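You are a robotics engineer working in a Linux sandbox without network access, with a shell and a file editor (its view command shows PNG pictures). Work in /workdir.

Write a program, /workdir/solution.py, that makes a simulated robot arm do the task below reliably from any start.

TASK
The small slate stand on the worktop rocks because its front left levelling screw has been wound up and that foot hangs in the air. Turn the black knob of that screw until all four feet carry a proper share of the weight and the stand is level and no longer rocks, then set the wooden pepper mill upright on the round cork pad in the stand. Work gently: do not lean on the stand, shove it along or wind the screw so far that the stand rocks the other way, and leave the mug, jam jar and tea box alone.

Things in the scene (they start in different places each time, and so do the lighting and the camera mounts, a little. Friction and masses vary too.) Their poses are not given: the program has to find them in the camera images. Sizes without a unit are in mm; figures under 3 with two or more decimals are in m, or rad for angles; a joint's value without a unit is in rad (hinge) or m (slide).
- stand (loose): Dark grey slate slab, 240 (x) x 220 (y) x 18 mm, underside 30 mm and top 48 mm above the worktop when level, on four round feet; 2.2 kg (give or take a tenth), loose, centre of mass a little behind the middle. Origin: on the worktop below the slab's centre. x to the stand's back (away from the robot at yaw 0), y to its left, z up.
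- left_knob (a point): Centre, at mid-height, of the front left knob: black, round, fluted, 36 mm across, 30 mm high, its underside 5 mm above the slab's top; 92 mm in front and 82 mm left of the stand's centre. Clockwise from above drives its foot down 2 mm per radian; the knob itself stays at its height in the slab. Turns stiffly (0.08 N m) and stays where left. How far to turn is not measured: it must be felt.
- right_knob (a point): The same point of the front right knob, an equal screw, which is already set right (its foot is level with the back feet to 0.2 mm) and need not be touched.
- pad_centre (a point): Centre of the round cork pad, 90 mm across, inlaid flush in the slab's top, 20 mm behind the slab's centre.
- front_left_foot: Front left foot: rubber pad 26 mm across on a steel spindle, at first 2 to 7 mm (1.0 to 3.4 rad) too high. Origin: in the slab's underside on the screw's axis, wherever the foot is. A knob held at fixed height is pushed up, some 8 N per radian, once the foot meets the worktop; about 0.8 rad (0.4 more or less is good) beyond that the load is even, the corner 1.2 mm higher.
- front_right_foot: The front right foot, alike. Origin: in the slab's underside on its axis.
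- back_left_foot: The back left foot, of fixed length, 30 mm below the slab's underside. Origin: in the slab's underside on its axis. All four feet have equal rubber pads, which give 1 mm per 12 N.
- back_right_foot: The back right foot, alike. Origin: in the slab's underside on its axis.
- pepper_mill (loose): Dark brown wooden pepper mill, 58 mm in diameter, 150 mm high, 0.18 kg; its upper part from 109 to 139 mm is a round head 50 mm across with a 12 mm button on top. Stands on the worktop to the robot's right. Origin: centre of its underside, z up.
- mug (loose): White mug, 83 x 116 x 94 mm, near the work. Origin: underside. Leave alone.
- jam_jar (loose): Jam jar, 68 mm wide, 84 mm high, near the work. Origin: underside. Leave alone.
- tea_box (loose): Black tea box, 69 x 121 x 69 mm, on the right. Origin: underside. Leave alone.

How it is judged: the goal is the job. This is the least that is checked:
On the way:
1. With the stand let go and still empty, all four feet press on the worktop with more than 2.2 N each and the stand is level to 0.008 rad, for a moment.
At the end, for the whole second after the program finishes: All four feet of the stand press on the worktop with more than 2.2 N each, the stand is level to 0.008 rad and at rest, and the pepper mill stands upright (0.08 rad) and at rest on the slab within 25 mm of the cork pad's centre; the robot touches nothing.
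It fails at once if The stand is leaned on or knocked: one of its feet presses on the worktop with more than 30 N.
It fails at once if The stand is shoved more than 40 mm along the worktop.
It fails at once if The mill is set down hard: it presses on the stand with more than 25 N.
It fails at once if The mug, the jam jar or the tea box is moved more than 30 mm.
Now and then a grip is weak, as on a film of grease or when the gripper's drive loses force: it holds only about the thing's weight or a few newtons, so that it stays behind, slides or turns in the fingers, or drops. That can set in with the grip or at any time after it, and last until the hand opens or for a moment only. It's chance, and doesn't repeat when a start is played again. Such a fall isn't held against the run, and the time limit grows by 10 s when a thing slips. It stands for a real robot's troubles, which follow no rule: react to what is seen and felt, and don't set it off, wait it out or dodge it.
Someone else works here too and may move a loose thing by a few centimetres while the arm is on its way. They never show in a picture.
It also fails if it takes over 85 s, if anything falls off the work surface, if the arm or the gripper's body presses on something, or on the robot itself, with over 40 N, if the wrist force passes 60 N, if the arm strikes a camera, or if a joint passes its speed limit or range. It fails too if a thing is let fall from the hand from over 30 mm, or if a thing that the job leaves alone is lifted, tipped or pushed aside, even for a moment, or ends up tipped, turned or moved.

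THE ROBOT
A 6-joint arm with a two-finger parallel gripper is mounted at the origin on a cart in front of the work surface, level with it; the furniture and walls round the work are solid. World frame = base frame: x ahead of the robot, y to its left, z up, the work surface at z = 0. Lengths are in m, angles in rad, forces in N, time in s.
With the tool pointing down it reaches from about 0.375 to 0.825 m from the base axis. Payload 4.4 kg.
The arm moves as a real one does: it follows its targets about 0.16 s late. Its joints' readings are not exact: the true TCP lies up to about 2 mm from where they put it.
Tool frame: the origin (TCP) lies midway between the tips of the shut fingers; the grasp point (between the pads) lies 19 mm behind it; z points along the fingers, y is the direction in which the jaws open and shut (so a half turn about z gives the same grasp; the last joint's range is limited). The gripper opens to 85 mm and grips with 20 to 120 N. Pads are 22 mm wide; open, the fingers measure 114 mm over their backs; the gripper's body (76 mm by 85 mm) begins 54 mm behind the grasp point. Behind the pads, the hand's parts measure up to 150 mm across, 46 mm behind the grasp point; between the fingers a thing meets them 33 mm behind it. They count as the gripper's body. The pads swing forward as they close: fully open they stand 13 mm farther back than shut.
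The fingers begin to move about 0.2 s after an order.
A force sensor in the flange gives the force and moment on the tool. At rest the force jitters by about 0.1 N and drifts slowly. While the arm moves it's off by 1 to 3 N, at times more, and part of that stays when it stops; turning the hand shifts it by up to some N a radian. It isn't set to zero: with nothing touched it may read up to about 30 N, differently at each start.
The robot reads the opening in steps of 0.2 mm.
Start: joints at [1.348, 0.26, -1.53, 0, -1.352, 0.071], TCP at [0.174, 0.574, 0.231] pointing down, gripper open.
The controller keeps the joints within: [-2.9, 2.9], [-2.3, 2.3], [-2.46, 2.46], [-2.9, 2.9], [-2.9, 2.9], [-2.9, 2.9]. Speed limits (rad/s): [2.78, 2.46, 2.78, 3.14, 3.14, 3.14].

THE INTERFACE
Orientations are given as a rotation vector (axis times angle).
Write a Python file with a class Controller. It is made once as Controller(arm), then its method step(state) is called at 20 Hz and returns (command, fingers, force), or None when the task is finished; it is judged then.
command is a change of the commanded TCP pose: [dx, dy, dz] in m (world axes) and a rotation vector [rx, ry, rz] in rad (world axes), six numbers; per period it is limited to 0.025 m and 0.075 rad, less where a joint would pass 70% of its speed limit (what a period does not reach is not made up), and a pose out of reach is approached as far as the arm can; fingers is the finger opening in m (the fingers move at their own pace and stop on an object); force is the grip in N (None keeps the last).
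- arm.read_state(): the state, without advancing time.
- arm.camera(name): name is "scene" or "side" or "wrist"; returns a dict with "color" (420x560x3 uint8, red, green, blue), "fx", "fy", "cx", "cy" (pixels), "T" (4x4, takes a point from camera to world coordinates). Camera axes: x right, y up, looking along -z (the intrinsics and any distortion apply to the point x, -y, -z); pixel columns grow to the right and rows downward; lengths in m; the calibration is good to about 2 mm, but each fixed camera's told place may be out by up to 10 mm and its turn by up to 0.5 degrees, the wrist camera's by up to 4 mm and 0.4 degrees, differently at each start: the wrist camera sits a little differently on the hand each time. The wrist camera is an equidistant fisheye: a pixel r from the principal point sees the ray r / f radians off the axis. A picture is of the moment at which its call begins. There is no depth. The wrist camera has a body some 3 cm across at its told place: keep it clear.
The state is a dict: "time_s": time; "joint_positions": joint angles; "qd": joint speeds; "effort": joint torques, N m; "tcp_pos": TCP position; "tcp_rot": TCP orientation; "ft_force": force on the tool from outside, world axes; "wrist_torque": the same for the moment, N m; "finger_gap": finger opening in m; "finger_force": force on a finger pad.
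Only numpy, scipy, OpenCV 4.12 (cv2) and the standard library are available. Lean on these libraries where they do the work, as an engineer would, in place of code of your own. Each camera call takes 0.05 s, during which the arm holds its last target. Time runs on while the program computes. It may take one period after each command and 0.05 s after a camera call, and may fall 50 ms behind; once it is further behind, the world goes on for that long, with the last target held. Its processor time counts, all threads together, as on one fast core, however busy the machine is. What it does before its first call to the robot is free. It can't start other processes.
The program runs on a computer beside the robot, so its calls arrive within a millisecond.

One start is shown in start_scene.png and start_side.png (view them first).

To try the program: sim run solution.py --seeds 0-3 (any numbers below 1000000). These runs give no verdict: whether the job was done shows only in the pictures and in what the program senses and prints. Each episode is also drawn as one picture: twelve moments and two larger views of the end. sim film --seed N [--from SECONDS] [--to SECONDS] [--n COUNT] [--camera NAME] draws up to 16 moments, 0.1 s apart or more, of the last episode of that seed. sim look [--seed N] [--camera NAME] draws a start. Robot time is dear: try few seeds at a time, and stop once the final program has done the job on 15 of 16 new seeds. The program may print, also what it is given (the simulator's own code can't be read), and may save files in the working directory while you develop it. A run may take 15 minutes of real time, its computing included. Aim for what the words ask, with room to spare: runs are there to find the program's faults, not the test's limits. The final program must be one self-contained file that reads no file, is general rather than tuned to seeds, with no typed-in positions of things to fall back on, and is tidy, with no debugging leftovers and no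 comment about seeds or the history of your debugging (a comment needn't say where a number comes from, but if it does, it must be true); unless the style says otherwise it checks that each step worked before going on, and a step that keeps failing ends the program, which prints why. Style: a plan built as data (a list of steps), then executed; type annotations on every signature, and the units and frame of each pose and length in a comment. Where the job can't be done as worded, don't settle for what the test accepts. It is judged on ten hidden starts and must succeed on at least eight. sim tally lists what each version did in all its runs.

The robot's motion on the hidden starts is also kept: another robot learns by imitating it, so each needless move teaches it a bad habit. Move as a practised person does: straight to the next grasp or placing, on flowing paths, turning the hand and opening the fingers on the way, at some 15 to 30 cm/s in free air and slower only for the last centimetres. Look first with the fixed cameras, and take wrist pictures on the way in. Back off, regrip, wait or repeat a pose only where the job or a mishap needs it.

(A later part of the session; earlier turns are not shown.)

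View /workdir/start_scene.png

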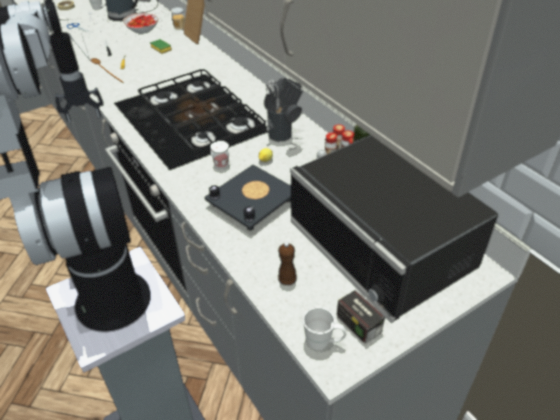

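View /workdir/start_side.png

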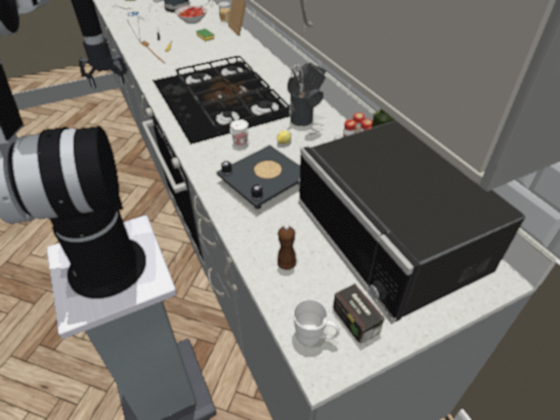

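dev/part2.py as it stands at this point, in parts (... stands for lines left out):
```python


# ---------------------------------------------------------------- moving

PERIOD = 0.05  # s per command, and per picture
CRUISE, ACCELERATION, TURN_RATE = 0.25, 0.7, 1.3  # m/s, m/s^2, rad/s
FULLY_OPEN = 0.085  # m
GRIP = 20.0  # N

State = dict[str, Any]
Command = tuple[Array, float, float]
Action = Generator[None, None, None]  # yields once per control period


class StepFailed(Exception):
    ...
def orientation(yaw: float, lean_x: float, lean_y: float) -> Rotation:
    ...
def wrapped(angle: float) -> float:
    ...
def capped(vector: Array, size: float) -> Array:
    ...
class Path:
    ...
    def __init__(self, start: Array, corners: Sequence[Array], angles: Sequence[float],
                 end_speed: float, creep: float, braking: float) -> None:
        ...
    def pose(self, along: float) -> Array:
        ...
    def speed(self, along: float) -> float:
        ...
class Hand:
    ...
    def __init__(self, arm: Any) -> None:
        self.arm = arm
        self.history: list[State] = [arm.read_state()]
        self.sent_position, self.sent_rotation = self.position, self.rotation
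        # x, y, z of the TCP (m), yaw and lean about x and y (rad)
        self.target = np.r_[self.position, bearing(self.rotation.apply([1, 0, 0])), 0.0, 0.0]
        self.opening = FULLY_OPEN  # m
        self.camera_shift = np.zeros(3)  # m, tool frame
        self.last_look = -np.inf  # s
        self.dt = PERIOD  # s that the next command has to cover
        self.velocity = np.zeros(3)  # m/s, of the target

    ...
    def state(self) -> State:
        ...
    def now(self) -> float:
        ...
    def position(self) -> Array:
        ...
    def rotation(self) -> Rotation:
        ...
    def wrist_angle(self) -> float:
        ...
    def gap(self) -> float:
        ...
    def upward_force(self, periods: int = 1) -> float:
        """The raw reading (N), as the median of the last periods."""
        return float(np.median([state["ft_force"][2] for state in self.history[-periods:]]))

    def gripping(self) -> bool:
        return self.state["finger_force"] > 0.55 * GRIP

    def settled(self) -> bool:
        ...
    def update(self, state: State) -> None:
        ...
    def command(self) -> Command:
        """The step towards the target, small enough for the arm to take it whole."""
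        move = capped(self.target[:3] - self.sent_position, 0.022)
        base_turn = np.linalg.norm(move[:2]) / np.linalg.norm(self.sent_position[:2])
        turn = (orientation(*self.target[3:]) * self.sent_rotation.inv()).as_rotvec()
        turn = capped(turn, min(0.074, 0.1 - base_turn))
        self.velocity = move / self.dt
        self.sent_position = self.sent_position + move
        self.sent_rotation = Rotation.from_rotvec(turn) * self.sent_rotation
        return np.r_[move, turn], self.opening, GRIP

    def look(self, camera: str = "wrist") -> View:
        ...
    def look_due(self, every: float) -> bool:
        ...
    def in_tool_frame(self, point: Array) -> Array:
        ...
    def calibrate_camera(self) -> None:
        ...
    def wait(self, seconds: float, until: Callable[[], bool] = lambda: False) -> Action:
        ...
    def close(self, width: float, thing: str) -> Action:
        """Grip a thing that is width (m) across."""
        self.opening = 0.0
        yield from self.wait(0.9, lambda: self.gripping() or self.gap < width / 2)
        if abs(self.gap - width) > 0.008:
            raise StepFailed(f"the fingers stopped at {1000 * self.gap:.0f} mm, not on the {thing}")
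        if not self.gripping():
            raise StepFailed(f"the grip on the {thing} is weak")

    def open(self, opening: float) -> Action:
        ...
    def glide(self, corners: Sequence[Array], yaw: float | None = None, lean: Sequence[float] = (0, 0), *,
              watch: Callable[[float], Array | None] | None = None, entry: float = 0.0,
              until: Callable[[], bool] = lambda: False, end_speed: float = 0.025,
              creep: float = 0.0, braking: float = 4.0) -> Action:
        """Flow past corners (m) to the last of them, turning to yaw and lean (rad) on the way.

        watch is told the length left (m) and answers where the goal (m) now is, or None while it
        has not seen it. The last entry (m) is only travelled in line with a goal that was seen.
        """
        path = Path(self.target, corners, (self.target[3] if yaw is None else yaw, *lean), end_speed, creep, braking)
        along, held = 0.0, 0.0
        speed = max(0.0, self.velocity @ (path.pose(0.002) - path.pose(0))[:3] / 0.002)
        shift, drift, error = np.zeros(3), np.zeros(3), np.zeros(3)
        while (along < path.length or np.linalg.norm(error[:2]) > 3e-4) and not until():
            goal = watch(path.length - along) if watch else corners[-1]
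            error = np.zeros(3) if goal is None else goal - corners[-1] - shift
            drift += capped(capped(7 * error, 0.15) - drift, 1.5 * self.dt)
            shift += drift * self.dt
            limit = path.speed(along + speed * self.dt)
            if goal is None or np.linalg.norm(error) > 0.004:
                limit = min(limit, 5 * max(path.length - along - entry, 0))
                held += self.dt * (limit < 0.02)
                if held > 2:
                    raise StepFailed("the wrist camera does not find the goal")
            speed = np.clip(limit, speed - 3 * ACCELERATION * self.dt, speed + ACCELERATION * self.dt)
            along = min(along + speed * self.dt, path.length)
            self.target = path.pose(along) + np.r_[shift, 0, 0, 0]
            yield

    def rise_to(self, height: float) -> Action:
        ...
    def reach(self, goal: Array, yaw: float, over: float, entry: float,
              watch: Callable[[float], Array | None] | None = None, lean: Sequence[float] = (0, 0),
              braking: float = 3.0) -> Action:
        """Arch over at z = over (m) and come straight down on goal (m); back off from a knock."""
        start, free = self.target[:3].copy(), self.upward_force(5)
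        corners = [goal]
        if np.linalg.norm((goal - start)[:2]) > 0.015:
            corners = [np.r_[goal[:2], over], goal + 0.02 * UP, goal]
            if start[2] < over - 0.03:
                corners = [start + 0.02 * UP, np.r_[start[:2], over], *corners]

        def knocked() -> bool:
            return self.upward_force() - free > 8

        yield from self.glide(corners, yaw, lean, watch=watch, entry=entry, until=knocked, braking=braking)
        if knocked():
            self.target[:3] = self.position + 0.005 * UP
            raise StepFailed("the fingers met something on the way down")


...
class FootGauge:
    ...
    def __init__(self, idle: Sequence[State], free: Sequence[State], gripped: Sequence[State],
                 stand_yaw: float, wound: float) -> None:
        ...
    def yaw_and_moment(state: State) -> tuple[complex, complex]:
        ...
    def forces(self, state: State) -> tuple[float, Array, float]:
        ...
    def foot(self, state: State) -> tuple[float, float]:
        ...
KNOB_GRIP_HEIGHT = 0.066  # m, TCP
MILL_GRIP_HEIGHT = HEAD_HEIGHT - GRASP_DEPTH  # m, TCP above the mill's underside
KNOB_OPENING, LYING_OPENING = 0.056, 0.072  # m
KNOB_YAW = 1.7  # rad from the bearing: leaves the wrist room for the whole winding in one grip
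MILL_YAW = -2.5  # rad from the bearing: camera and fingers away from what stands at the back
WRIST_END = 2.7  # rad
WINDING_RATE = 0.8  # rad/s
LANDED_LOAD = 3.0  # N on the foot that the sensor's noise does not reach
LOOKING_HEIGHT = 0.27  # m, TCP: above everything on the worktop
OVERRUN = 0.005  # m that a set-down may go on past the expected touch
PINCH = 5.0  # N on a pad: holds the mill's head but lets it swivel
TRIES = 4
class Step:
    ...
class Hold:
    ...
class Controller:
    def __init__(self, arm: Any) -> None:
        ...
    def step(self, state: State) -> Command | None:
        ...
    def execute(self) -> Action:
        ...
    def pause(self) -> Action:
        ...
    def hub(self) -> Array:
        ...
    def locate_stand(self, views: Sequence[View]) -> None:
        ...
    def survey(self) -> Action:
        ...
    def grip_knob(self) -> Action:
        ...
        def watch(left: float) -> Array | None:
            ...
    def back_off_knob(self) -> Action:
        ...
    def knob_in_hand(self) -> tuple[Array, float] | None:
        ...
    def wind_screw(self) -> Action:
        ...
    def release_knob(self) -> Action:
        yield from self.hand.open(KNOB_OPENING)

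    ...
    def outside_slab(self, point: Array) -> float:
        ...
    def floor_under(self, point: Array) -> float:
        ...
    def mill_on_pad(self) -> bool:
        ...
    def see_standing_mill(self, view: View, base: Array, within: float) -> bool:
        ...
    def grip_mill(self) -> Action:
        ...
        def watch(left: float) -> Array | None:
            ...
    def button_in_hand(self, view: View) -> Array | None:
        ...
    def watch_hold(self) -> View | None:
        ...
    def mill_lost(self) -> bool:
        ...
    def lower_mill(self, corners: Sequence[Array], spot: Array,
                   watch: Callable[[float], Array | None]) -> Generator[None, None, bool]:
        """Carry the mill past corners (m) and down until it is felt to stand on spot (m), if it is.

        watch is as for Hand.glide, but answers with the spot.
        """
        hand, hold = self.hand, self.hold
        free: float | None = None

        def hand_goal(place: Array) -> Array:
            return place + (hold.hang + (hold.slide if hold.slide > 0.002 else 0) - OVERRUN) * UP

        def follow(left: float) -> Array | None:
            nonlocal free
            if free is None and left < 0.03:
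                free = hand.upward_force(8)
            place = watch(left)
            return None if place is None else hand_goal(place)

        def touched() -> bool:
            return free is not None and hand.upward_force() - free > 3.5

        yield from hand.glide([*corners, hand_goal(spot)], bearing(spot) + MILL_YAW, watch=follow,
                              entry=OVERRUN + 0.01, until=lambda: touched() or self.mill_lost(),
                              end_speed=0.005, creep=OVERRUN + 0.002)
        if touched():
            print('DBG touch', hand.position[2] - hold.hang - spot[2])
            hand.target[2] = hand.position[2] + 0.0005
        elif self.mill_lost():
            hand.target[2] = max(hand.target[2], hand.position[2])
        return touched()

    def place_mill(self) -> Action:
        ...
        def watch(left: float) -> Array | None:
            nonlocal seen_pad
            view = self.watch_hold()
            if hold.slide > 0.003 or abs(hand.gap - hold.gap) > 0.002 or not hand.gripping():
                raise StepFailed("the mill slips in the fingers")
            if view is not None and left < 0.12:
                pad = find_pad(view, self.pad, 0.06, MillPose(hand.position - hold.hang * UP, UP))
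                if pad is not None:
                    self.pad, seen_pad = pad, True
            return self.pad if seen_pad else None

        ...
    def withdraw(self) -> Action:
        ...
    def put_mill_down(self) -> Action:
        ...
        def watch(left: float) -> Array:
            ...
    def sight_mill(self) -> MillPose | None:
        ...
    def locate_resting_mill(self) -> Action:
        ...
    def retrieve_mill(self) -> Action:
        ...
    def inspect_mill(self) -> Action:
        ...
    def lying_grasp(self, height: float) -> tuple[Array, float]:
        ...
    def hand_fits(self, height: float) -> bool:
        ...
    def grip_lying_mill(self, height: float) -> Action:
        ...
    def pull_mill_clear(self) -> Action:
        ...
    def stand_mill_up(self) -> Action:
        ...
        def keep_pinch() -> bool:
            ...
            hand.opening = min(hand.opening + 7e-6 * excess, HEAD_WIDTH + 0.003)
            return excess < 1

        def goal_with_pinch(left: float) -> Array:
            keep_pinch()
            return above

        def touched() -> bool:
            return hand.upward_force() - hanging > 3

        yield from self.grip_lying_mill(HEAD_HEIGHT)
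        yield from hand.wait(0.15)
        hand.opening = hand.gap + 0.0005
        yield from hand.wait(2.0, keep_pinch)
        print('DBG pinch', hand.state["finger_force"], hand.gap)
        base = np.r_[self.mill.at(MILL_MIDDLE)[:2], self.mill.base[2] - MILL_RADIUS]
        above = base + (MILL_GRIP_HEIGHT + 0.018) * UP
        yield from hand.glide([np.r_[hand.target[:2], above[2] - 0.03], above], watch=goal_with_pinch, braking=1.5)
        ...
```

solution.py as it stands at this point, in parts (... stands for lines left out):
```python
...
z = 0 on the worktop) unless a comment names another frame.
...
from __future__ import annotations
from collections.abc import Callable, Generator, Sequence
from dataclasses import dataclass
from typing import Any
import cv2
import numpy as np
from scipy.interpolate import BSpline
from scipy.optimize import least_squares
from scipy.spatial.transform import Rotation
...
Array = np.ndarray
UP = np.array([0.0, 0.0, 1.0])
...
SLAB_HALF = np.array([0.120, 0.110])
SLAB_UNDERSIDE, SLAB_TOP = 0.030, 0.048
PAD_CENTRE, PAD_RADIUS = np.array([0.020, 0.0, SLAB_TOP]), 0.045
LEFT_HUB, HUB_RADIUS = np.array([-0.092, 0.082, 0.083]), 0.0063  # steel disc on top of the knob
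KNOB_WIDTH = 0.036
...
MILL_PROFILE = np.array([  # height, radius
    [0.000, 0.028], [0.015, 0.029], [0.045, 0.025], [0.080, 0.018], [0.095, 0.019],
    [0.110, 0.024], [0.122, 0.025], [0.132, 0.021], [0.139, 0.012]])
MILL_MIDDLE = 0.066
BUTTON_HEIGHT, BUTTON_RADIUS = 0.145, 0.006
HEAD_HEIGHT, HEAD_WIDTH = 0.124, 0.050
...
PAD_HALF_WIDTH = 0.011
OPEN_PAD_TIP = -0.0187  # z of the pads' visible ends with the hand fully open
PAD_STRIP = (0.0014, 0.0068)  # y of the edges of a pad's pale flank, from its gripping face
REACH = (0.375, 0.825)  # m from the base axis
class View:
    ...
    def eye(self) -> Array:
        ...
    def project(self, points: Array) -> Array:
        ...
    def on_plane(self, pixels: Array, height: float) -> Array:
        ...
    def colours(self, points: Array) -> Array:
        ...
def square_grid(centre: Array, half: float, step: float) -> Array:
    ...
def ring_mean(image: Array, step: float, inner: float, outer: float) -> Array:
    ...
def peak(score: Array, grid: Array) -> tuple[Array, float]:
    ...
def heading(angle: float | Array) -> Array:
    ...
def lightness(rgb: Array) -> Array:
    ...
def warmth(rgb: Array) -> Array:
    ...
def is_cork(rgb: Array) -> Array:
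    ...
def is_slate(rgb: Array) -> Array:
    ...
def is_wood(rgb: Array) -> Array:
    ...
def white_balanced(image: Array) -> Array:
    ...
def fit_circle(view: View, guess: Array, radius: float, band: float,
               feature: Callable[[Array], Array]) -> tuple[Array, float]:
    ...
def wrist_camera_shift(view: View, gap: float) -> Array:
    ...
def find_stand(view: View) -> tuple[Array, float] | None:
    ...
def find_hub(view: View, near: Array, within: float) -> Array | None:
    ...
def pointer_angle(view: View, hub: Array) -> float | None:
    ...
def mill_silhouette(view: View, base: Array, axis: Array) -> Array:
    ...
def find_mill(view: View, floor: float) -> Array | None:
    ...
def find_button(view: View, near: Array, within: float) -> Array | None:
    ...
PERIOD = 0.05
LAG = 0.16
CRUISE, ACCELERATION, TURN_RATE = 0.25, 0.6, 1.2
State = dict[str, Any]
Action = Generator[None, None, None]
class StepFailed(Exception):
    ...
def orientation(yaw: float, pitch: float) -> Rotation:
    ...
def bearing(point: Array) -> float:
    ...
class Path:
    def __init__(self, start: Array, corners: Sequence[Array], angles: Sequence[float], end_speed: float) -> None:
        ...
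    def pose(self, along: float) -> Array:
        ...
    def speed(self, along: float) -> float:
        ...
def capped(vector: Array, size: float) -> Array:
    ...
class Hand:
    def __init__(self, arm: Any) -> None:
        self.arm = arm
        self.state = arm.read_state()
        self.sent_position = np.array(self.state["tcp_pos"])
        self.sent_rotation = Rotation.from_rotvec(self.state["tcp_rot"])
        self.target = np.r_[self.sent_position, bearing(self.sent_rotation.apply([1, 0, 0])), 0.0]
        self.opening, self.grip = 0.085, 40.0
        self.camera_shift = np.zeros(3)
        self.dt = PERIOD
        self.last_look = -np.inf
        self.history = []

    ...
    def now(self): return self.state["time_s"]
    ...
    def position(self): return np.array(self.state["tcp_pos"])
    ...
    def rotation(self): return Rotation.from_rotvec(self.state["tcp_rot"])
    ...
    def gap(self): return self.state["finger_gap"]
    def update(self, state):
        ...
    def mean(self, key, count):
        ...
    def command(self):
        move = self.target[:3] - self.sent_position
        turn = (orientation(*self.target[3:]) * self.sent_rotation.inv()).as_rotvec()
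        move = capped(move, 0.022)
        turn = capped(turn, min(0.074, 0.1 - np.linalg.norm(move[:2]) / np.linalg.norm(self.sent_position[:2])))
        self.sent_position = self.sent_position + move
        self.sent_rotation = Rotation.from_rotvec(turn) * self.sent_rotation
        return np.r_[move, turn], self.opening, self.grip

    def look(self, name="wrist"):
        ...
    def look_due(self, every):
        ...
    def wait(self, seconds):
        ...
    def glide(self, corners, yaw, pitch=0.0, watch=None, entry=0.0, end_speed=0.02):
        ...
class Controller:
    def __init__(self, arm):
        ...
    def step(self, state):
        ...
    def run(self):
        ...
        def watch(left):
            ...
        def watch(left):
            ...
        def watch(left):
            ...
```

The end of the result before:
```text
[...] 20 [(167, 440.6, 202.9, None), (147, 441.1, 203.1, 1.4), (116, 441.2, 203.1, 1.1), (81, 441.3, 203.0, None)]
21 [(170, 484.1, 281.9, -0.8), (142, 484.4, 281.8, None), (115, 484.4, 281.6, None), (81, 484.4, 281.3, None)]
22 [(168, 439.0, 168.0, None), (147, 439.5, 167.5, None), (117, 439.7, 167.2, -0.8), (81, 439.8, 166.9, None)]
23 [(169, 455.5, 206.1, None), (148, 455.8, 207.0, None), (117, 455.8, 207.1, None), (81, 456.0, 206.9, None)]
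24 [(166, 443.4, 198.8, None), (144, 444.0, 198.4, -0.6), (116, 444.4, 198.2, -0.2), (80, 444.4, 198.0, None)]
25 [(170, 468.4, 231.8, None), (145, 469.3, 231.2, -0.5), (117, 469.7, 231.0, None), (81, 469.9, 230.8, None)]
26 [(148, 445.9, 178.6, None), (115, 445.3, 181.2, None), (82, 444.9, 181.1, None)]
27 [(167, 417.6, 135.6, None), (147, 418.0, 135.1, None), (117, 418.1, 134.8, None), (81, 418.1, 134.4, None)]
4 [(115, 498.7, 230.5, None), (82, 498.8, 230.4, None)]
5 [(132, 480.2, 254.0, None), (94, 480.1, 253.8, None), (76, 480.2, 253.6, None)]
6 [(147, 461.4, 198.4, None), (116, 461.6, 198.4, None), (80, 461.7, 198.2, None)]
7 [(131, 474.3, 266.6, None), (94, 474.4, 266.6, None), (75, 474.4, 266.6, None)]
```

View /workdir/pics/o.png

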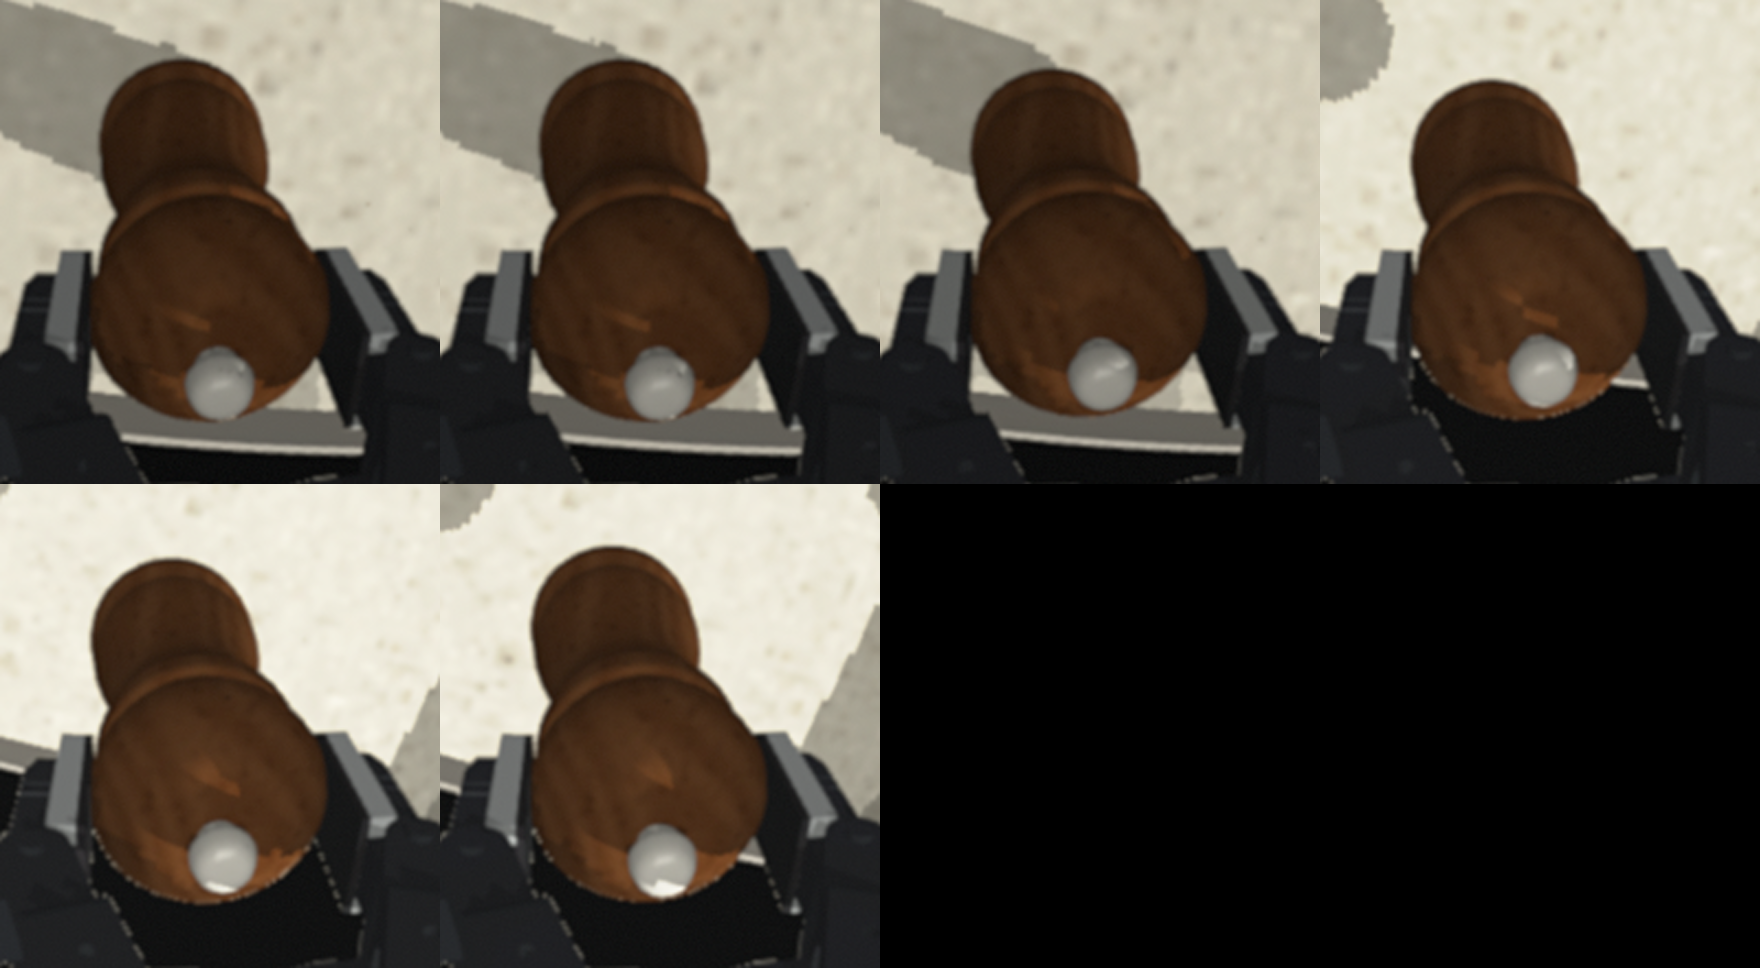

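```bash
cd /workdir; python3 - <<'E'
s=open('dev/part2.py').read()
def rep(a,b):
    global s
    assert s.count(a)>=1,a
    s=s.replace(a,b)
rep("GRIP = 20.0  # N\n","LIGHT_GRIP, FIRM_GRIP = 20.0, 40.0  # N\n")
rep("0.55 * GRIP","0.55 * LIGHT_GRIP")
rep("self.opening = FULLY_OPEN  # m","self.opening, self.grip = FULLY_OPEN, LIGHT_GRIP  # m, N")
rep("self.opening, GRIP","self.opening, self.grip")
rep('''        self.opening = 0.0
        yield from self.wait(0.9''','''        self.opening, self.grip = 0.0, LIGHT_GRIP
        yield from self.wait(0.9''')
rep('''        """The raw reading (N), as the median of the last periods."""
        return float(np.median([state["ft_force"][2] for state in self.history[-periods:]]))''','''        """N more than at the start, as the median of the last periods."""
        readings = [state["ft_force"][2] for state in self.history[-periods:]]
        return float(np.median(readings) - self.history[0]["ft_force"][2])''')
rep("start, free = self.target[:3].copy(), self.upward_force(5)","start = self.target[:3].copy()")
rep("return self.upward_force() - free > 8","return self.upward_force() > 8")
rep("        speed = max(0.0, self.velocity @","        speed = first_speed = max(0.0, self.velocity @")
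rep("            limit = path.speed(along + speed * self.dt)\n","            # The joints break loose one by one, so a start from rest is eased.\n            limit = min(path.speed(along + speed * self.dt), first_speed + 0.025 + 6 * along)\n")
rep('''            nonlocal free
            if free is None and left < 0.03:
                free = hand.upward_force(8)
            place''','''            place''')
rep('''        def touched() -> bool:
            return free is not None and hand.upward_force() - free > 3.5
''','''        def touched() -> bool:
            nonlocal hanging
            if hanging is None and hand.position[2] - hand_goal(spot)[2] < OVERRUN + 0.012:
                hanging = min(hand.upward_force(8), 1.0)
            return hand.upward_force() > (10 if hanging is None else hanging + 3.5)
''')
rep("        free: float | None = None\n","        hanging: float | None = None  # N, upward force just before the touch\n")
rep('''            view = self.watch_hold()
            if hold.slide > 0.003 or abs(hand.gap - hold.gap) > 0.002 or not hand.gripping():''','''            if hand.position[2] > start[2] + 0.002:  # squeezing presses down, so only once it is lifted
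                hand.grip = FIRM_GRIP
            view = self.watch_hold()
            if hold.slide > 0.007 or abs(hand.gap - hold.gap) > 0.003 or not hand.gripping():''')
rep("yield from self.hand.open(KNOB_OPENING)","yield from self.hand.open(KNOB_OPENING + 0.006)")
open('dev/part2.py','w').write(s)
E
cat dev/part2.py | grep -v DBG | sed -n '75,700p'
```

```text
        self.sent_position, self.sent_rotation = self.position, self.rotation
        # x, y, z of the TCP (m), yaw and lean about x and y (rad)
        self.target = np.r_[self.position, bearing(self.rotation.apply([1, 0, 0])), 0.0, 0.0]
        self.opening, self.grip = FULLY_OPEN, LIGHT_GRIP  # m, N
        self.camera_shift = np.zeros(3)  # m, tool frame
        self.last_look = -np.inf  # s
        self.dt = PERIOD  # s that the next command has to cover
        self.velocity = np.zeros(3)  # m/s, of the target

    @property
    def state(self) -> State:
        return self.history[-1]

    @property
    def now(self) -> float:
        return self.state["time_s"]

    @property
    def position(self) -> Array:
        return np.array(self.state["tcp_pos"])

    @property
    def rotation(self) -> Rotation:
        return Rotation.from_rotvec(self.state["tcp_rot"])

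    @property
    def wrist_angle(self) -> float:
        """The last joint (rad); it grows as the hand turns clockwise seen from above."""
        return self.state["joint_positions"][5]

    @property
    def gap(self) -> float:
        return self.state["finger_gap"]

    def upward_force(self, periods: int = 1) -> float:
        """N more than at the start, as the median of the last periods."""
        readings = [state["ft_force"][2] for state in self.history[-periods:]]
        return float(np.median(readings) - self.history[0]["ft_force"][2])

    def gripping(self) -> bool:
        return self.state["finger_force"] > 0.55 * LIGHT_GRIP

    def settled(self) -> bool:
        """Whether the hand has come to rest at its target's height."""
        moved = np.linalg.norm(self.position - self.history[-2]["tcp_pos"])
        return moved < 3e-4 and abs(self.position[2] - self.target[2]) < 8e-4

    def update(self, state: State) -> None:
        self.history.append(state)
        self.dt = PERIOD

    def command(self) -> Command:
        """The step towards the target, small enough for the arm to take it whole."""
        move = capped(self.target[:3] - self.sent_position, 0.022)
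        base_turn = np.linalg.norm(move[:2]) / np.linalg.norm(self.sent_position[:2])
        turn = (orientation(*self.target[3:]) * self.sent_rotation.inv()).as_rotvec()
        turn = capped(turn, min(0.074, 0.1 - base_turn))
        self.velocity = move / self.dt
        self.sent_position = self.sent_position + move
        self.sent_rotation = Rotation.from_rotvec(turn) * self.sent_rotation
        return np.r_[move, turn], self.opening, self.grip

    def look(self, camera: str = "wrist") -> View:
        """Take a picture; the state is brought up to its moment."""
        self.history[-1] = self.arm.read_state()
        shot = self.arm.camera(camera)
        self.dt += PERIOD
        self.last_look = self.now
        pose = np.array(shot["T"], float)
        if camera == "wrist":
            pose[:3, 3] += self.rotation.apply(self.camera_shift)
        return View(white_balanced(shot["color"]), np.array([shot["fx"], shot["fy"]]),
                    np.array([shot["cx"], shot["cy"]]), pose, camera == "wrist")

    def look_due(self, every: float) -> bool:
        return self.now - self.last_look > every - PERIOD / 2

    def in_tool_frame(self, point: Array) -> Array:
        return self.rotation.inv().apply(point - self.position)

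    def calibrate_camera(self) -> None:
        """Find where the wrist camera really sits from how it sees the open fingers."""
        view = self.look()
        pose = np.eye(4)
        pose[:3, :3] = self.rotation.inv().as_matrix() @ view.pose[:3, :3]
        pose[:3, 3] = self.in_tool_frame(view.eye)
        self.camera_shift += wrist_camera_shift(replace(view, pose=pose), self.gap)

    def wait(self, seconds: float, until: Callable[[], bool] = lambda: False) -> Action:
        end = self.now + seconds - PERIOD / 2
        while self.now < end and not until():
            yield

    def close(self, width: float, thing: str) -> Action:
        """Grip a thing that is width (m) across."""
        self.opening, self.grip = 0.0, LIGHT_GRIP
        yield from self.wait(0.9, lambda: self.gripping() or self.gap < width / 2)
        if abs(self.gap - width) > 0.008:
            raise StepFailed(f"the fingers stopped at {1000 * self.gap:.0f} mm, not on the {thing}")
        if not self.gripping():
            raise StepFailed(f"the grip on the {thing} is weak")

    def open(self, opening: float) -> Action:
        """Start opening to opening (m), and go on once the pads are clear of what they held."""
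        clear = min(self.gap + 0.008, opening - 0.002)
        self.opening = opening
        yield from self.wait(1.5, lambda: self.gap >= clear)
        if self.gap < clear:
            raise StepFailed("the fingers did not open")

    def glide(self, corners: Sequence[Array], yaw: float | None = None, lean: Sequence[float] = (0, 0), *,
              watch: Callable[[float], Array | None] | None = None, entry: float = 0.0,
              until: Callable[[], bool] = lambda: False, end_speed: float = 0.025,
              creep: float = 0.0, braking: float = 4.0) -> Action:
        """Flow past corners (m) to the last of them, turning to yaw and lean (rad) on the way.

        watch is told the length left (m) and answers where the goal (m) now is, or None while it
        has not seen it. The last entry (m) is only travelled in line with a goal that was seen.
        """
        path = Path(self.target, corners, (self.target[3] if yaw is None else yaw, *lean), end_speed, creep, braking)
        along, held = 0.0, 0.0
        speed = first_speed = max(0.0, self.velocity @ (path.pose(0.002) - path.pose(0))[:3] / 0.002)
        shift, drift, error = np.zeros(3), np.zeros(3), np.zeros(3)
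        while (along < path.length or np.linalg.norm(error[:2]) > 3e-4) and not until():
            goal = watch(path.length - along) if watch else corners[-1]
            error = np.zeros(3) if goal is None else goal - corners[-1] - shift
            drift += capped(capped(7 * error, 0.15) - drift, 1.5 * self.dt)
            shift += drift * self.dt
            # The joints break loose one by one, so a start from rest is eased.
            limit = min(path.speed(along + speed * self.dt), first_speed + 0.025 + 6 * along)
            if goal is None or np.linalg.norm(error) > 0.004:
                limit = min(limit, 5 * max(path.length - along - entry, 0))
                held += self.dt * (limit < 0.02)
                if held > 2:
                    raise StepFailed("the wrist camera does not find the goal")
            speed = np.clip(limit, speed - 3 * ACCELERATION * self.dt, speed + ACCELERATION * self.dt)
            along = min(along + speed * self.dt, path.length)
            self.target = path.pose(along) + np.r_[shift, 0, 0, 0]
            yield

    def rise_to(self, height: float) -> Action:
        """Straight up to z = height (m)."""
        if self.target[2] < height - 0.002:
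            yield from self.glide([np.r_[self.target[:2], height]], lean=self.target[4:], end_speed=0.08)

    def reach(self, goal: Array, yaw: float, over: float, entry: float,
              watch: Callable[[float], Array | None] | None = None, lean: Sequence[float] = (0, 0),
              braking: float = 3.0) -> Action:
        """Arch over at z = over (m) and come straight down on goal (m); back off from a knock."""
        start = self.target[:3].copy()
        corners = [goal]
        if np.linalg.norm((goal - start)[:2]) > 0.015:
            corners = [np.r_[goal[:2], over], goal + 0.02 * UP, goal]
            if start[2] < over - 0.03:
                corners = [start + 0.02 * UP, np.r_[start[:2], over], *corners]

        def knocked() -> bool:
            return self.upward_force() > 8

        yield from self.glide(corners, yaw, lean, watch=watch, entry=entry, until=knocked, braking=braking)
        if knocked():
            self.target[:3] = self.position + 0.005 * UP
            raise StepFailed("the fingers met something on the way down")


# ---------------------------------------------------------------- feeling the foot

class FootGauge:
    """Tells from the wrench on the hand and its height what the front left foot is doing.

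    The other three feet hold the corner with a third of a foot's stiffness. What pushes the
    corner up beyond that is the load on the front left foot.
    """

    def __init__(self, idle: Sequence[State], free: Sequence[State], gripped: Sequence[State],
                 stand_yaw: float, wound: float) -> None:
        """Zero the gauge.

        idle and free are states at rest with nothing touched: at another yaw, and just before the
        grip. gripped follow the grip. The screw is wound (rad) past first touch already.
        """
        self.outward = Rotation.from_euler("z", stand_yaw).apply(OUTWARD)
        self.zero_force = np.mean([state["ft_force"][2] for state in free])
        # The moment's offset has a part fixed in the world and a part that turns with the hand.
        (idle_yaw, idle_moment), (free_yaw, free_moment) = (
            np.mean([self.yaw_and_moment(state) for state in states], axis=0) for states in (idle, free))
        swing = free_yaw - idle_yaw
        self.turning_moment = (free_moment - idle_moment) * swing.conjugate() / (abs(swing) ** 2 + 0.01)
        self.fixed_moment = free_moment - self.turning_moment * free_yaw
        upward, _, push = (np.mean(values, axis=0) for values in zip(*map(self.forces, gripped)))
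        stiffness = FOOT_STIFFNESS * (4 / 3 if wound > 0.15 else 1 / 3)
        corner = 0.75 * SCREW_PITCH * wound - push / stiffness  # gripping presses it down a little
        self.zero_height = gripped[-1]["tcp_pos"][2] + upward / GRIP_STIFFNESS - corner
        self.drift = 0.0  # N

    @staticmethod
    def yaw_and_moment(state: State) -> tuple[complex, complex]:
        """The tool's x axis and the level part of the moment (N m), each as x + iy."""
        axis = Rotation.from_rotvec(state["tcp_rot"]).apply([1, 0, 0])
        return complex(*axis[:2]), complex(*state["wrist_torque"][:2])

    def forces(self, state: State) -> tuple[float, Array, float]:
        """On the hand (N): upward force, sideways force, and the two as one push against rocking.

        The sideways force is taken from the moment, which is the steadier reading.
        """
        yaw, moment = self.yaw_and_moment(state)
        moment -= self.fixed_moment + self.turning_moment * yaw
        sideways = np.array([-moment.imag, moment.real, 0]) / SENSOR_LEVER
        upward = state["ft_force"][2] - self.zero_force
        return upward, sideways, upward - SIDEWAYS_SHARE * sideways @ self.outward

    def foot(self, state: State) -> tuple[float, float]:
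        """The foot's load (N) and, if it is down, how far (rad) it is wound past first touch."""
        upward, _, push = self.forces(state)
        corner = state["tcp_pos"][2] - self.zero_height + upward / GRIP_STIFFNESS
        load = push + corner * FOOT_STIFFNESS / 3 - self.drift
        return load, (corner + load / FOOT_STIFFNESS) / SCREW_PITCH


# ---------------------------------------------------------------- the job

KNOB_GRIP_HEIGHT = 0.066  # m, TCP
MILL_GRIP_HEIGHT = HEAD_HEIGHT - GRASP_DEPTH  # m, TCP above the mill's underside
KNOB_OPENING, LYING_OPENING = 0.056, 0.072  # m
KNOB_YAW = 1.7  # rad from the bearing: leaves the wrist room for the whole winding in one grip
MILL_YAW = -2.5  # rad from the bearing: camera and fingers away from what stands at the back
WRIST_END = 2.7  # rad
WINDING_RATE = 0.8  # rad/s
LANDED_LOAD = 3.0  # N on the foot that the sensor's noise does not reach
LOOKING_HEIGHT = 0.27  # m, TCP: above everything on the worktop
OVERRUN = 0.005  # m that a set-down may go on past the expected touch
PINCH = 5.0  # N on a pad: holds the mill's head but lets it swivel
TRIES = 4


@dataclass(frozen=True)
class Step:
    """One step of the plan. If act fails, recover runs and the plan goes on at resume."""
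    name: str
    act: Callable[[], Action]
    recover: Callable[[], Action]
    resume: str
    needed: Callable[[], bool] = lambda: True


@dataclass
class Hold:
    """How the mill sits in the fingers."""
    button: Array  # m, tool frame: where the button appeared when it was gripped
    gap: float  # m, when it was gripped
    hang: float  # m from the TCP down to its underside, when it was gripped
    slide: float = 0.0  # m that it has slid down since
    unseen: int = 0  # pictures in a row that did not show the button


class Controller:
    def __init__(self, arm: Any) -> None:
        self.hand = Hand(arm)
        self.pad = np.zeros(3)  # m, centre of the cork pad
        self.stand_yaw = 0.0  # rad
        self.mill = MillPose(np.zeros(3), UP)
        self.hold: Hold | None = None
        self.touch_direction: float | None = None  # rad from x: the knob's pointer as the foot landed
        self.empty_worktop: View | None = None  # a picture from before the arm came in
        self.ungripped: list[State] = []  # the moments before the fingers met the knob
        self.plan = [
            Step("survey", self.survey, self.pause, "survey"),
            Step("grip the knob", self.grip_knob, self.back_off_knob, "grip the knob"),
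            Step("level the stand", self.wind_screw, self.release_knob, "grip the knob"),
            Step("release the knob", self.release_knob, self.pause, "release the knob"),
            Step("pull the mill clear", self.pull_mill_clear, self.retrieve_mill, "pull the mill clear",
                 needed=lambda: not self.mill.upright and not self.hand_fits(HEAD_HEIGHT)),
            Step("stand the mill up", self.stand_mill_up, self.retrieve_mill, "pull the mill clear",
                 needed=lambda: not self.mill.upright),
            Step("grip the mill", self.grip_mill, self.retrieve_mill, "pull the mill clear",
                 needed=lambda: not self.mill_on_pad()),
            Step("set the mill on the pad", self.place_mill, self.retrieve_mill, "pull the mill clear",
                 needed=lambda: self.hold is not None),
            Step("withdraw and check", self.withdraw, self.retrieve_mill, "pull the mill clear"),
        ]
        self.program = self.execute()

    def step(self, state: State) -> Command | None:
        self.hand.update(state)
        try:
            next(self.program)
        except StopIteration:
            return None
        return self.hand.command()

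    def execute(self) -> Action:
        names = [step.name for step in self.plan]
        failures: Counter[str] = Counter()
        index = 0
        while index < len(self.plan):
            step = self.plan[index]
            try:
                if step.needed():
                    yield from step.act()
                index += 1
            except StepFailed as reason:
                print(f"{self.hand.now:.1f} s: '{step.name}' failed: {reason}")
                failures[step.name] += 1
                try:
< truncated lines 306-327 >
...nd is not None]
        if not found:
            raise StepFailed("the fixed cameras do not show the stand")
        self.pad, self.stand_yaw = (np.mean(values, axis=0) for values in zip(*found))

    def survey(self) -> Action:
        self.hand.calibrate_camera()
        views = [self.hand.look("scene"), self.hand.look("side")]
        self.locate_stand(views)
        found = [mill.base for _, mill in (find_mill(view, 0.0) for view in views) if mill is not None]
        if not found:
            raise StepFailed("the fixed cameras do not show the mill")
        self.mill, self.empty_worktop = MillPose(np.mean(found, axis=0), UP), views[-1]
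        yield

    def grip_knob(self) -> Action:
        hand, last_seen = self.hand, -np.inf

        def watch(left: float) -> Array | None:
            nonlocal last_seen
            if left < 0.2 and hand.look_due(0.15):
                hub = find_hub(hand.look(), self.hub, 0.06)
                if hub is not None:
                    self.pad, last_seen = self.pad + hub - self.hub, hand.now
            return np.r_[self.hub[:2], KNOB_GRIP_HEIGHT] if hand.now - last_seen < 0.4 else None

        hand.opening = KNOB_OPENING
        goal = np.r_[self.hub[:2], KNOB_GRIP_HEIGHT]
        outward = Rotation.from_euler("z", self.stand_yaw).apply(OUTWARD)
        lean = ROCK_ANGLE * np.cross(UP, outward) * (1 if self.touch_direction is None else 0.5)
        regrip = np.linalg.norm(goal - hand.position) < 0.01 and hand.wrist_angle < WRIST_END - 1.2
        yield from hand.reach(goal, hand.target[3] if regrip else bearing(goal) + KNOB_YAW, 0.16, 0.03, watch, lean[:2])
        hand.opening = KNOB_WIDTH + 0.008
        yield from hand.wait(1.0, hand.settled)
        yield from hand.close(KNOB_WIDTH, "knob")
        self.ungripped = [state for state in hand.history[-8:] if state["finger_force"] < 0.5][-3:]

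    def back_off_knob(self) -> Action:
        yield from self.release_knob()
        yield from self.hand.rise_to(0.14)
        self.locate_stand([self.hand.look("scene"), self.hand.look("side")])

    def knob_in_hand(self) -> tuple[Array, float] | None:
        """The gripped knob's hub (m) and the direction of its pointer (rad), in the tool frame."""
        view = self.hand.look()
        hub = find_hub(view, self.hand.position + (LEFT_HUB[2] - KNOB_GRIP_HEIGHT) * UP, 0.006)
        angle = None if hub is None else pointer_angle(view, hub)
        if angle is None:
            return None
        return self.hand.in_tool_frame(hub), bearing(self.hand.rotation.inv().apply(heading(angle)))

    def wind_screw(self) -> Action:
        """Turn clockwise until the foot is felt to land, then on until it carries its share."""
        hand = self.hand
        yield
        first = self.knob_in_hand()
        if first is None:
            raise StepFailed("the knob is not seen between the fingers")
        start_direction = bearing(hand.rotation.apply(heading(first[1])))
        wound = 0.0 if self.touch_direction is None else max(wrapped(self.touch_direction - start_direction), 0.0)
        yield
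        gauge = FootGauge(hand.history[:3], self.ungripped, hand.history[-2:], self.stand_yaw, wound)
        start_angle, start_yaw = hand.wrist_angle, hand.target[3]
        touches: list[float] = []  # estimates of the turn (rad) at which the foot first touched
        turned = sent = rate = 0.0  # rad clockwise since the grip, measured and commanded; rad/s
        stop = room = WRIST_END - start_angle
        while not -0.005 < sent - stop < 0.1 or abs(turned - sent) > 0.02:
            advance = hand.wrist_angle - start_angle - turned
            turned += advance
            seen = self.knob_in_hand() if hand.look_due(0.3) else None
            if not hand.gripping() or seen and (abs(wrapped(seen[1] - first[1])) > 0.08
                                                or np.linalg.norm(seen[0] - first[0]) > 0.0012):
                raise StepFailed("the knob slips in the fingers")

            loads, past = np.transpose([gauge.foot(state) for state in hand.history[-3:]])
            if loads.min() > LANDED_LOAD:
                touches.append(turned - past[-1])
                self.touch_direction = start_direction - float(np.median(touches[:3]))
            else:
                touches.clear()
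                gauge.drift += np.clip(loads[-1], -1.5 * abs(advance), 1.5 * abs(advance))
                if seen and not wound:
                    self.touch_direction = None
            stop = min(np.median(touches) + EVEN_TURN, room) if touches else room

            if sent < stop:
                rate = min(WINDING_RATE, rate + 3 * hand.dt, np.sqrt(6 * (stop - sent)))
                sent = min(sent + rate * hand.dt, stop)
            elif sent > stop + 0.1:
                rate, sent = 0.0, sent - 0.5 * WINDING_RATE * hand.dt
            hand.target[3] = start_yaw - sent
            yield

        felt = float(np.mean([gauge.foot(state)[1] for state in hand.history[-3:]]))
        if not touches or stop == room:
            raise StepFailed("the wrist is at the end of its range")
        if abs(felt - EVEN_TURN) > 0.3:
            raise StepFailed(f"the foot feels {felt:.2f} rad past its first touch, not {EVEN_TURN}")
        print(f"{hand.now:.1f} s: turned the knob {turned:.2f} rad, {felt:.2f} rad past the foot's first touch")

    def release_knob(self) -> Action:
        yield from self.hand.open(KNOB_OPENING + 0.006)

    # The mill

    def outside_slab(self, point: Array) -> float:
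        """How far (m) a point lies outside the slab's outline; negative within it."""
        local = Rotation.from_euler("z", -self.stand_yaw).apply(point - self.pad) + PAD_CENTRE
        return float(np.max(np.abs(local[:2]) - SLAB_HALF))

    def floor_under(self, point: Array) -> float:
        return SLAB_TOP if self.outside_slab(point) < 0 else 0.0

    def mill_on_pad(self) -> bool:
        return self.mill.upright and np.linalg.norm(self.mill.base - self.pad) < PAD_RADIUS - MILL_RADIUS

    def see_standing_mill(self, view: View, base: Array, within: float) -> bool:
        """Look for the mill standing within (m) of base (m), and note where it is."""
        button = find_button(view, base + BUTTON_HEIGHT * UP, within)
        if button is not None:
            self.mill = MillPose(button - BUTTON_HEIGHT * UP, UP)
        return button is not None

    def grip_mill(self) -> Action:
        hand, last_seen = self.hand, -np.inf

        def watch(left: float) -> Array | None:
            nonlocal last_seen
            if left < 0.4:
                hand.opening = FULLY_OPEN
            if left < 0.22 and hand.look_due(0.15) and self.see_standing_mill(hand.look(), self.mill.base, 0.06):
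                last_seen = hand.now
            return self.mill.at(MILL_GRIP_HEIGHT) if hand.now - last_seen < 0.4 else None

        goal = self.mill.at(MILL_GRIP_HEIGHT)
        yield from hand.reach(goal, bearing(goal) + MILL_YAW, goal[2] + 0.115, 0.055, watch)
        yield from hand.close(HEAD_WIDTH, "mill")
        button = self.button_in_hand(hand.look())
        if button is None:
            raise StepFailed("the mill's button is not seen between the fingers")
        self.hold = Hold(button, hand.gap, hand.position[2] - self.mill.base[2])

    def button_in_hand(self, view: View) -> Array | None:
        """Where (m, tool frame) the gripped mill's button appears."""
        button = find_button(view, self.hand.position + (BUTTON_HEIGHT - MILL_GRIP_HEIGHT) * UP, 0.02)
        return None if button is None else self.hand.in_tool_frame(button)

    def watch_hold(self) -> View | None:
        """If a picture is due, take it and note how far the mill has slid."""
        if not self.hand.look_due(0.2):
            return None
        view = self.hand.look()
        button = self.button_in_hand(view)
        self.hold.unseen = self.hold.unseen + 1 if button is None else 0
        if button is not None:
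            eye = self.hand.in_tool_frame(view.eye) - button
            self.hold.slide = float(np.linalg.norm(button - self.hold.button) * abs(eye[2] / eye[0]))
        return view

    def mill_lost(self) -> bool:
        slack = self.hand.state["finger_force"] < 0.3
        return self.hand.gap < 0.7 * HEAD_WIDTH or self.hold.unseen >= (1 if slack else 3)

    def lower_mill(self, corners: Sequence[Array], spot: Array,
                   watch: Callable[[float], Array | None]) -> Generator[None, None, bool]:
        """Carry the mill past corners (m) and down until it is felt to stand on spot (m), if it is.

        watch is as for Hand.glide, but answers with the spot.
        """
        hand, hold = self.hand, self.hold
        hanging: float | None = None  # N, upward force just before the touch

        def hand_goal(place: Array) -> Array:
            return place + (hold.hang + (hold.slide if hold.slide > 0.002 else 0) - OVERRUN) * UP

        def follow(left: float) -> Array | None:
            place = watch(left)
            return None if place is None else hand_goal(place)

        def touched() -> bool:
            nonlocal hanging
            if hanging is None and hand.position[2] - hand_goal(spot)[2] < OVERRUN + 0.012:
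                hanging = min(hand.upward_force(8), 1.0)
            return hand.upward_force() > (10 if hanging is None else hanging + 3.5)

        yield from hand.glide([*corners, hand_goal(spot)], bearing(spot) + MILL_YAW, watch=follow,
                              entry=OVERRUN + 0.01, until=lambda: touched() or self.mill_lost(),
                              end_speed=0.005, creep=OVERRUN + 0.002)
        if touched():
            hand.target[2] = hand.position[2] + 0.0005
        elif self.mill_lost():
            hand.target[2] = max(hand.target[2], hand.position[2])
        return touched()

    def place_mill(self) -> Action:
        hand, hold, seen_pad = self.hand, self.hold, False

        def watch(left: float) -> Array | None:
            nonlocal seen_pad
            if hand.position[2] > start[2] + 0.002:  # squeezing presses down, so only once it is lifted
                hand.grip = FIRM_GRIP
            view = self.watch_hold()
            if hold.slide > 0.007 or abs(hand.gap - hold.gap) > 0.003 or not hand.gripping():
                raise StepFailed("the mill slips in the fingers")
            if view is not None and left < 0.12:
                pad = find_pad(view, self.pad, 0.06, MillPose(hand.position - hold.hang * UP, UP))
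                if pad is not None:
                    self.pad, seen_pad = pad, True
            return self.pad if seen_pad else None

        # Over the knobs, and in from the side of the stand before going towards its back.
        start, over = hand.target[:3].copy(), hold.hang + LEFT_HUB[2] + 0.025
        corners = [start + 0.005 * UP, np.r_[start[:2], over - 0.015], np.r_[self.pad[:2], over - 0.01]]
        if self.outside_slab(start) > 0.02:
            beside = self.pad[1] + np.clip(start[1] - self.pad[1], -0.1, 0.1)
            corners.insert(2, np.array([min(start[0], self.pad[0] - 0.07), beside, over]))
        if not (yield from self.lower_mill(corners, self.pad, watch)):
            raise StepFailed("the mill has fallen" if self.mill_lost() else "the mill was not felt to touch the pad")
        self.hold, self.mill = None, MillPose(np.r_[hand.position[:2], SLAB_TOP], UP)

    def withdraw(self) -> Action:
        hand = self.hand
        yield from hand.open(FULLY_OPEN)
        yield from hand.rise_to(SLAB_TOP + BUTTON_HEIGHT + 0.03)
        view = hand.look()
        if not self.see_standing_mill(view, self.mill.base, 0.02):
            raise StepFailed("the mill does not stand where it was set")
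        pad = find_pad(view, self.pad, 0.06, self.mill)
        self.pad = self.pad if pad is None else pad
        if not self.mill_on_pad():
            raise StepFailed("the mill is not wholly on the pad")

    # Mishaps with the mill

    def put_mill_down(self) -> Action:
        """Set a slipping mill on the worktop below it, or on the pad if the stand is in the way."""
        ahead = self.hand.target[:3] + 0.25 * self.hand.velocity * (1, 1, 0)  # no jerk, or it swings
        spot = np.r_[ahead[:2], 0.0]
        if self.outside_slab(spot) < MILL_RADIUS + 0.01:
            spot = self.pad
        corners = [np.r_[spot[:2], ahead[2]]]

        def watch(left: float) -> Array:
            self.watch_hold()
            return spot

        yield from self.lower_mill(corners, spot, watch)

    def sight_mill(self) -> MillPose | None:
        """The mill, standing or lying: from the wrist if that shows it well, else from a fixed camera."""
        best_match, best = 0.0, None
        for camera in ("wrist", "side", "scene"):
            view = self.hand.look(camera)
            for floor in (SLAB_TOP, 0.0):
                match, mill = find_mill(view, floor, may_lie=True)
                if mill is not None and match > best_match and self.floor_under(mill.at(MILL_MIDDLE)) == floor:
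                    best_match, best = match, mill
            if best_match > 0.8:
                break
        return best

    def locate_resting_mill(self) -> Action:
        """Look until two sightings agree, as a fallen mill may roll for a while."""
        last, end = None, self.hand.now + 8
        while self.hand.now < end:
            mill = self.sight_mill()
            if mill and last and np.linalg.norm(mill.at(HEAD_HEIGHT) - last.at(HEAD_HEIGHT)) < 0.005:
                self.mill = mill
                return
            last = mill
            yield
            yield from self.hand.wait(0.25)
        raise StepFailed("the mill is not seen at rest, standing or lying flat")

    def retrieve_mill(self) -> Action:
        """Get rid of a bad grip and find the mill again."""
        hand = self.hand
        if self.hold is not None and not self.mill_lost():
            yield from self.put_mill_down()
        self.hold = None
        yield from hand.open(FULLY_OPEN)
        yield from hand.wait(0.3)
        below = np.r_[hand.position[:2], self.floor_under(hand.position)]
        if not self.see_standing_mill(hand.look(), below, 0.02):
            yield from self.inspect_mill()

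    def inspect_mill(self) -> Action:
        """Find the mill from above, and if it has fallen over, look again from right over it."""
        hand = self.hand
        yield from hand.rise_to(LOOKING_HEIGHT)
        yield from self.locate_resting_mill()
        if not self.mill.upright:
            goal, yaw = self.lying_grasp(HEAD_HEIGHT)
            if np.linalg.norm((goal - hand.position)[:2]) > 0.05 or abs(yaw - hand.target[3]) > 0.5:
                yield from hand.glide([np.r_[goal[:2], LOOKING_HEIGHT]], yaw, end_speed=0.08)
                yield from self.locate_resting_mill()

    def lying_grasp(self, height: float) -> tuple[Array, float]:
        """TCP (m) and yaw (rad) to grip the lying mill height (m) from its underside.
```

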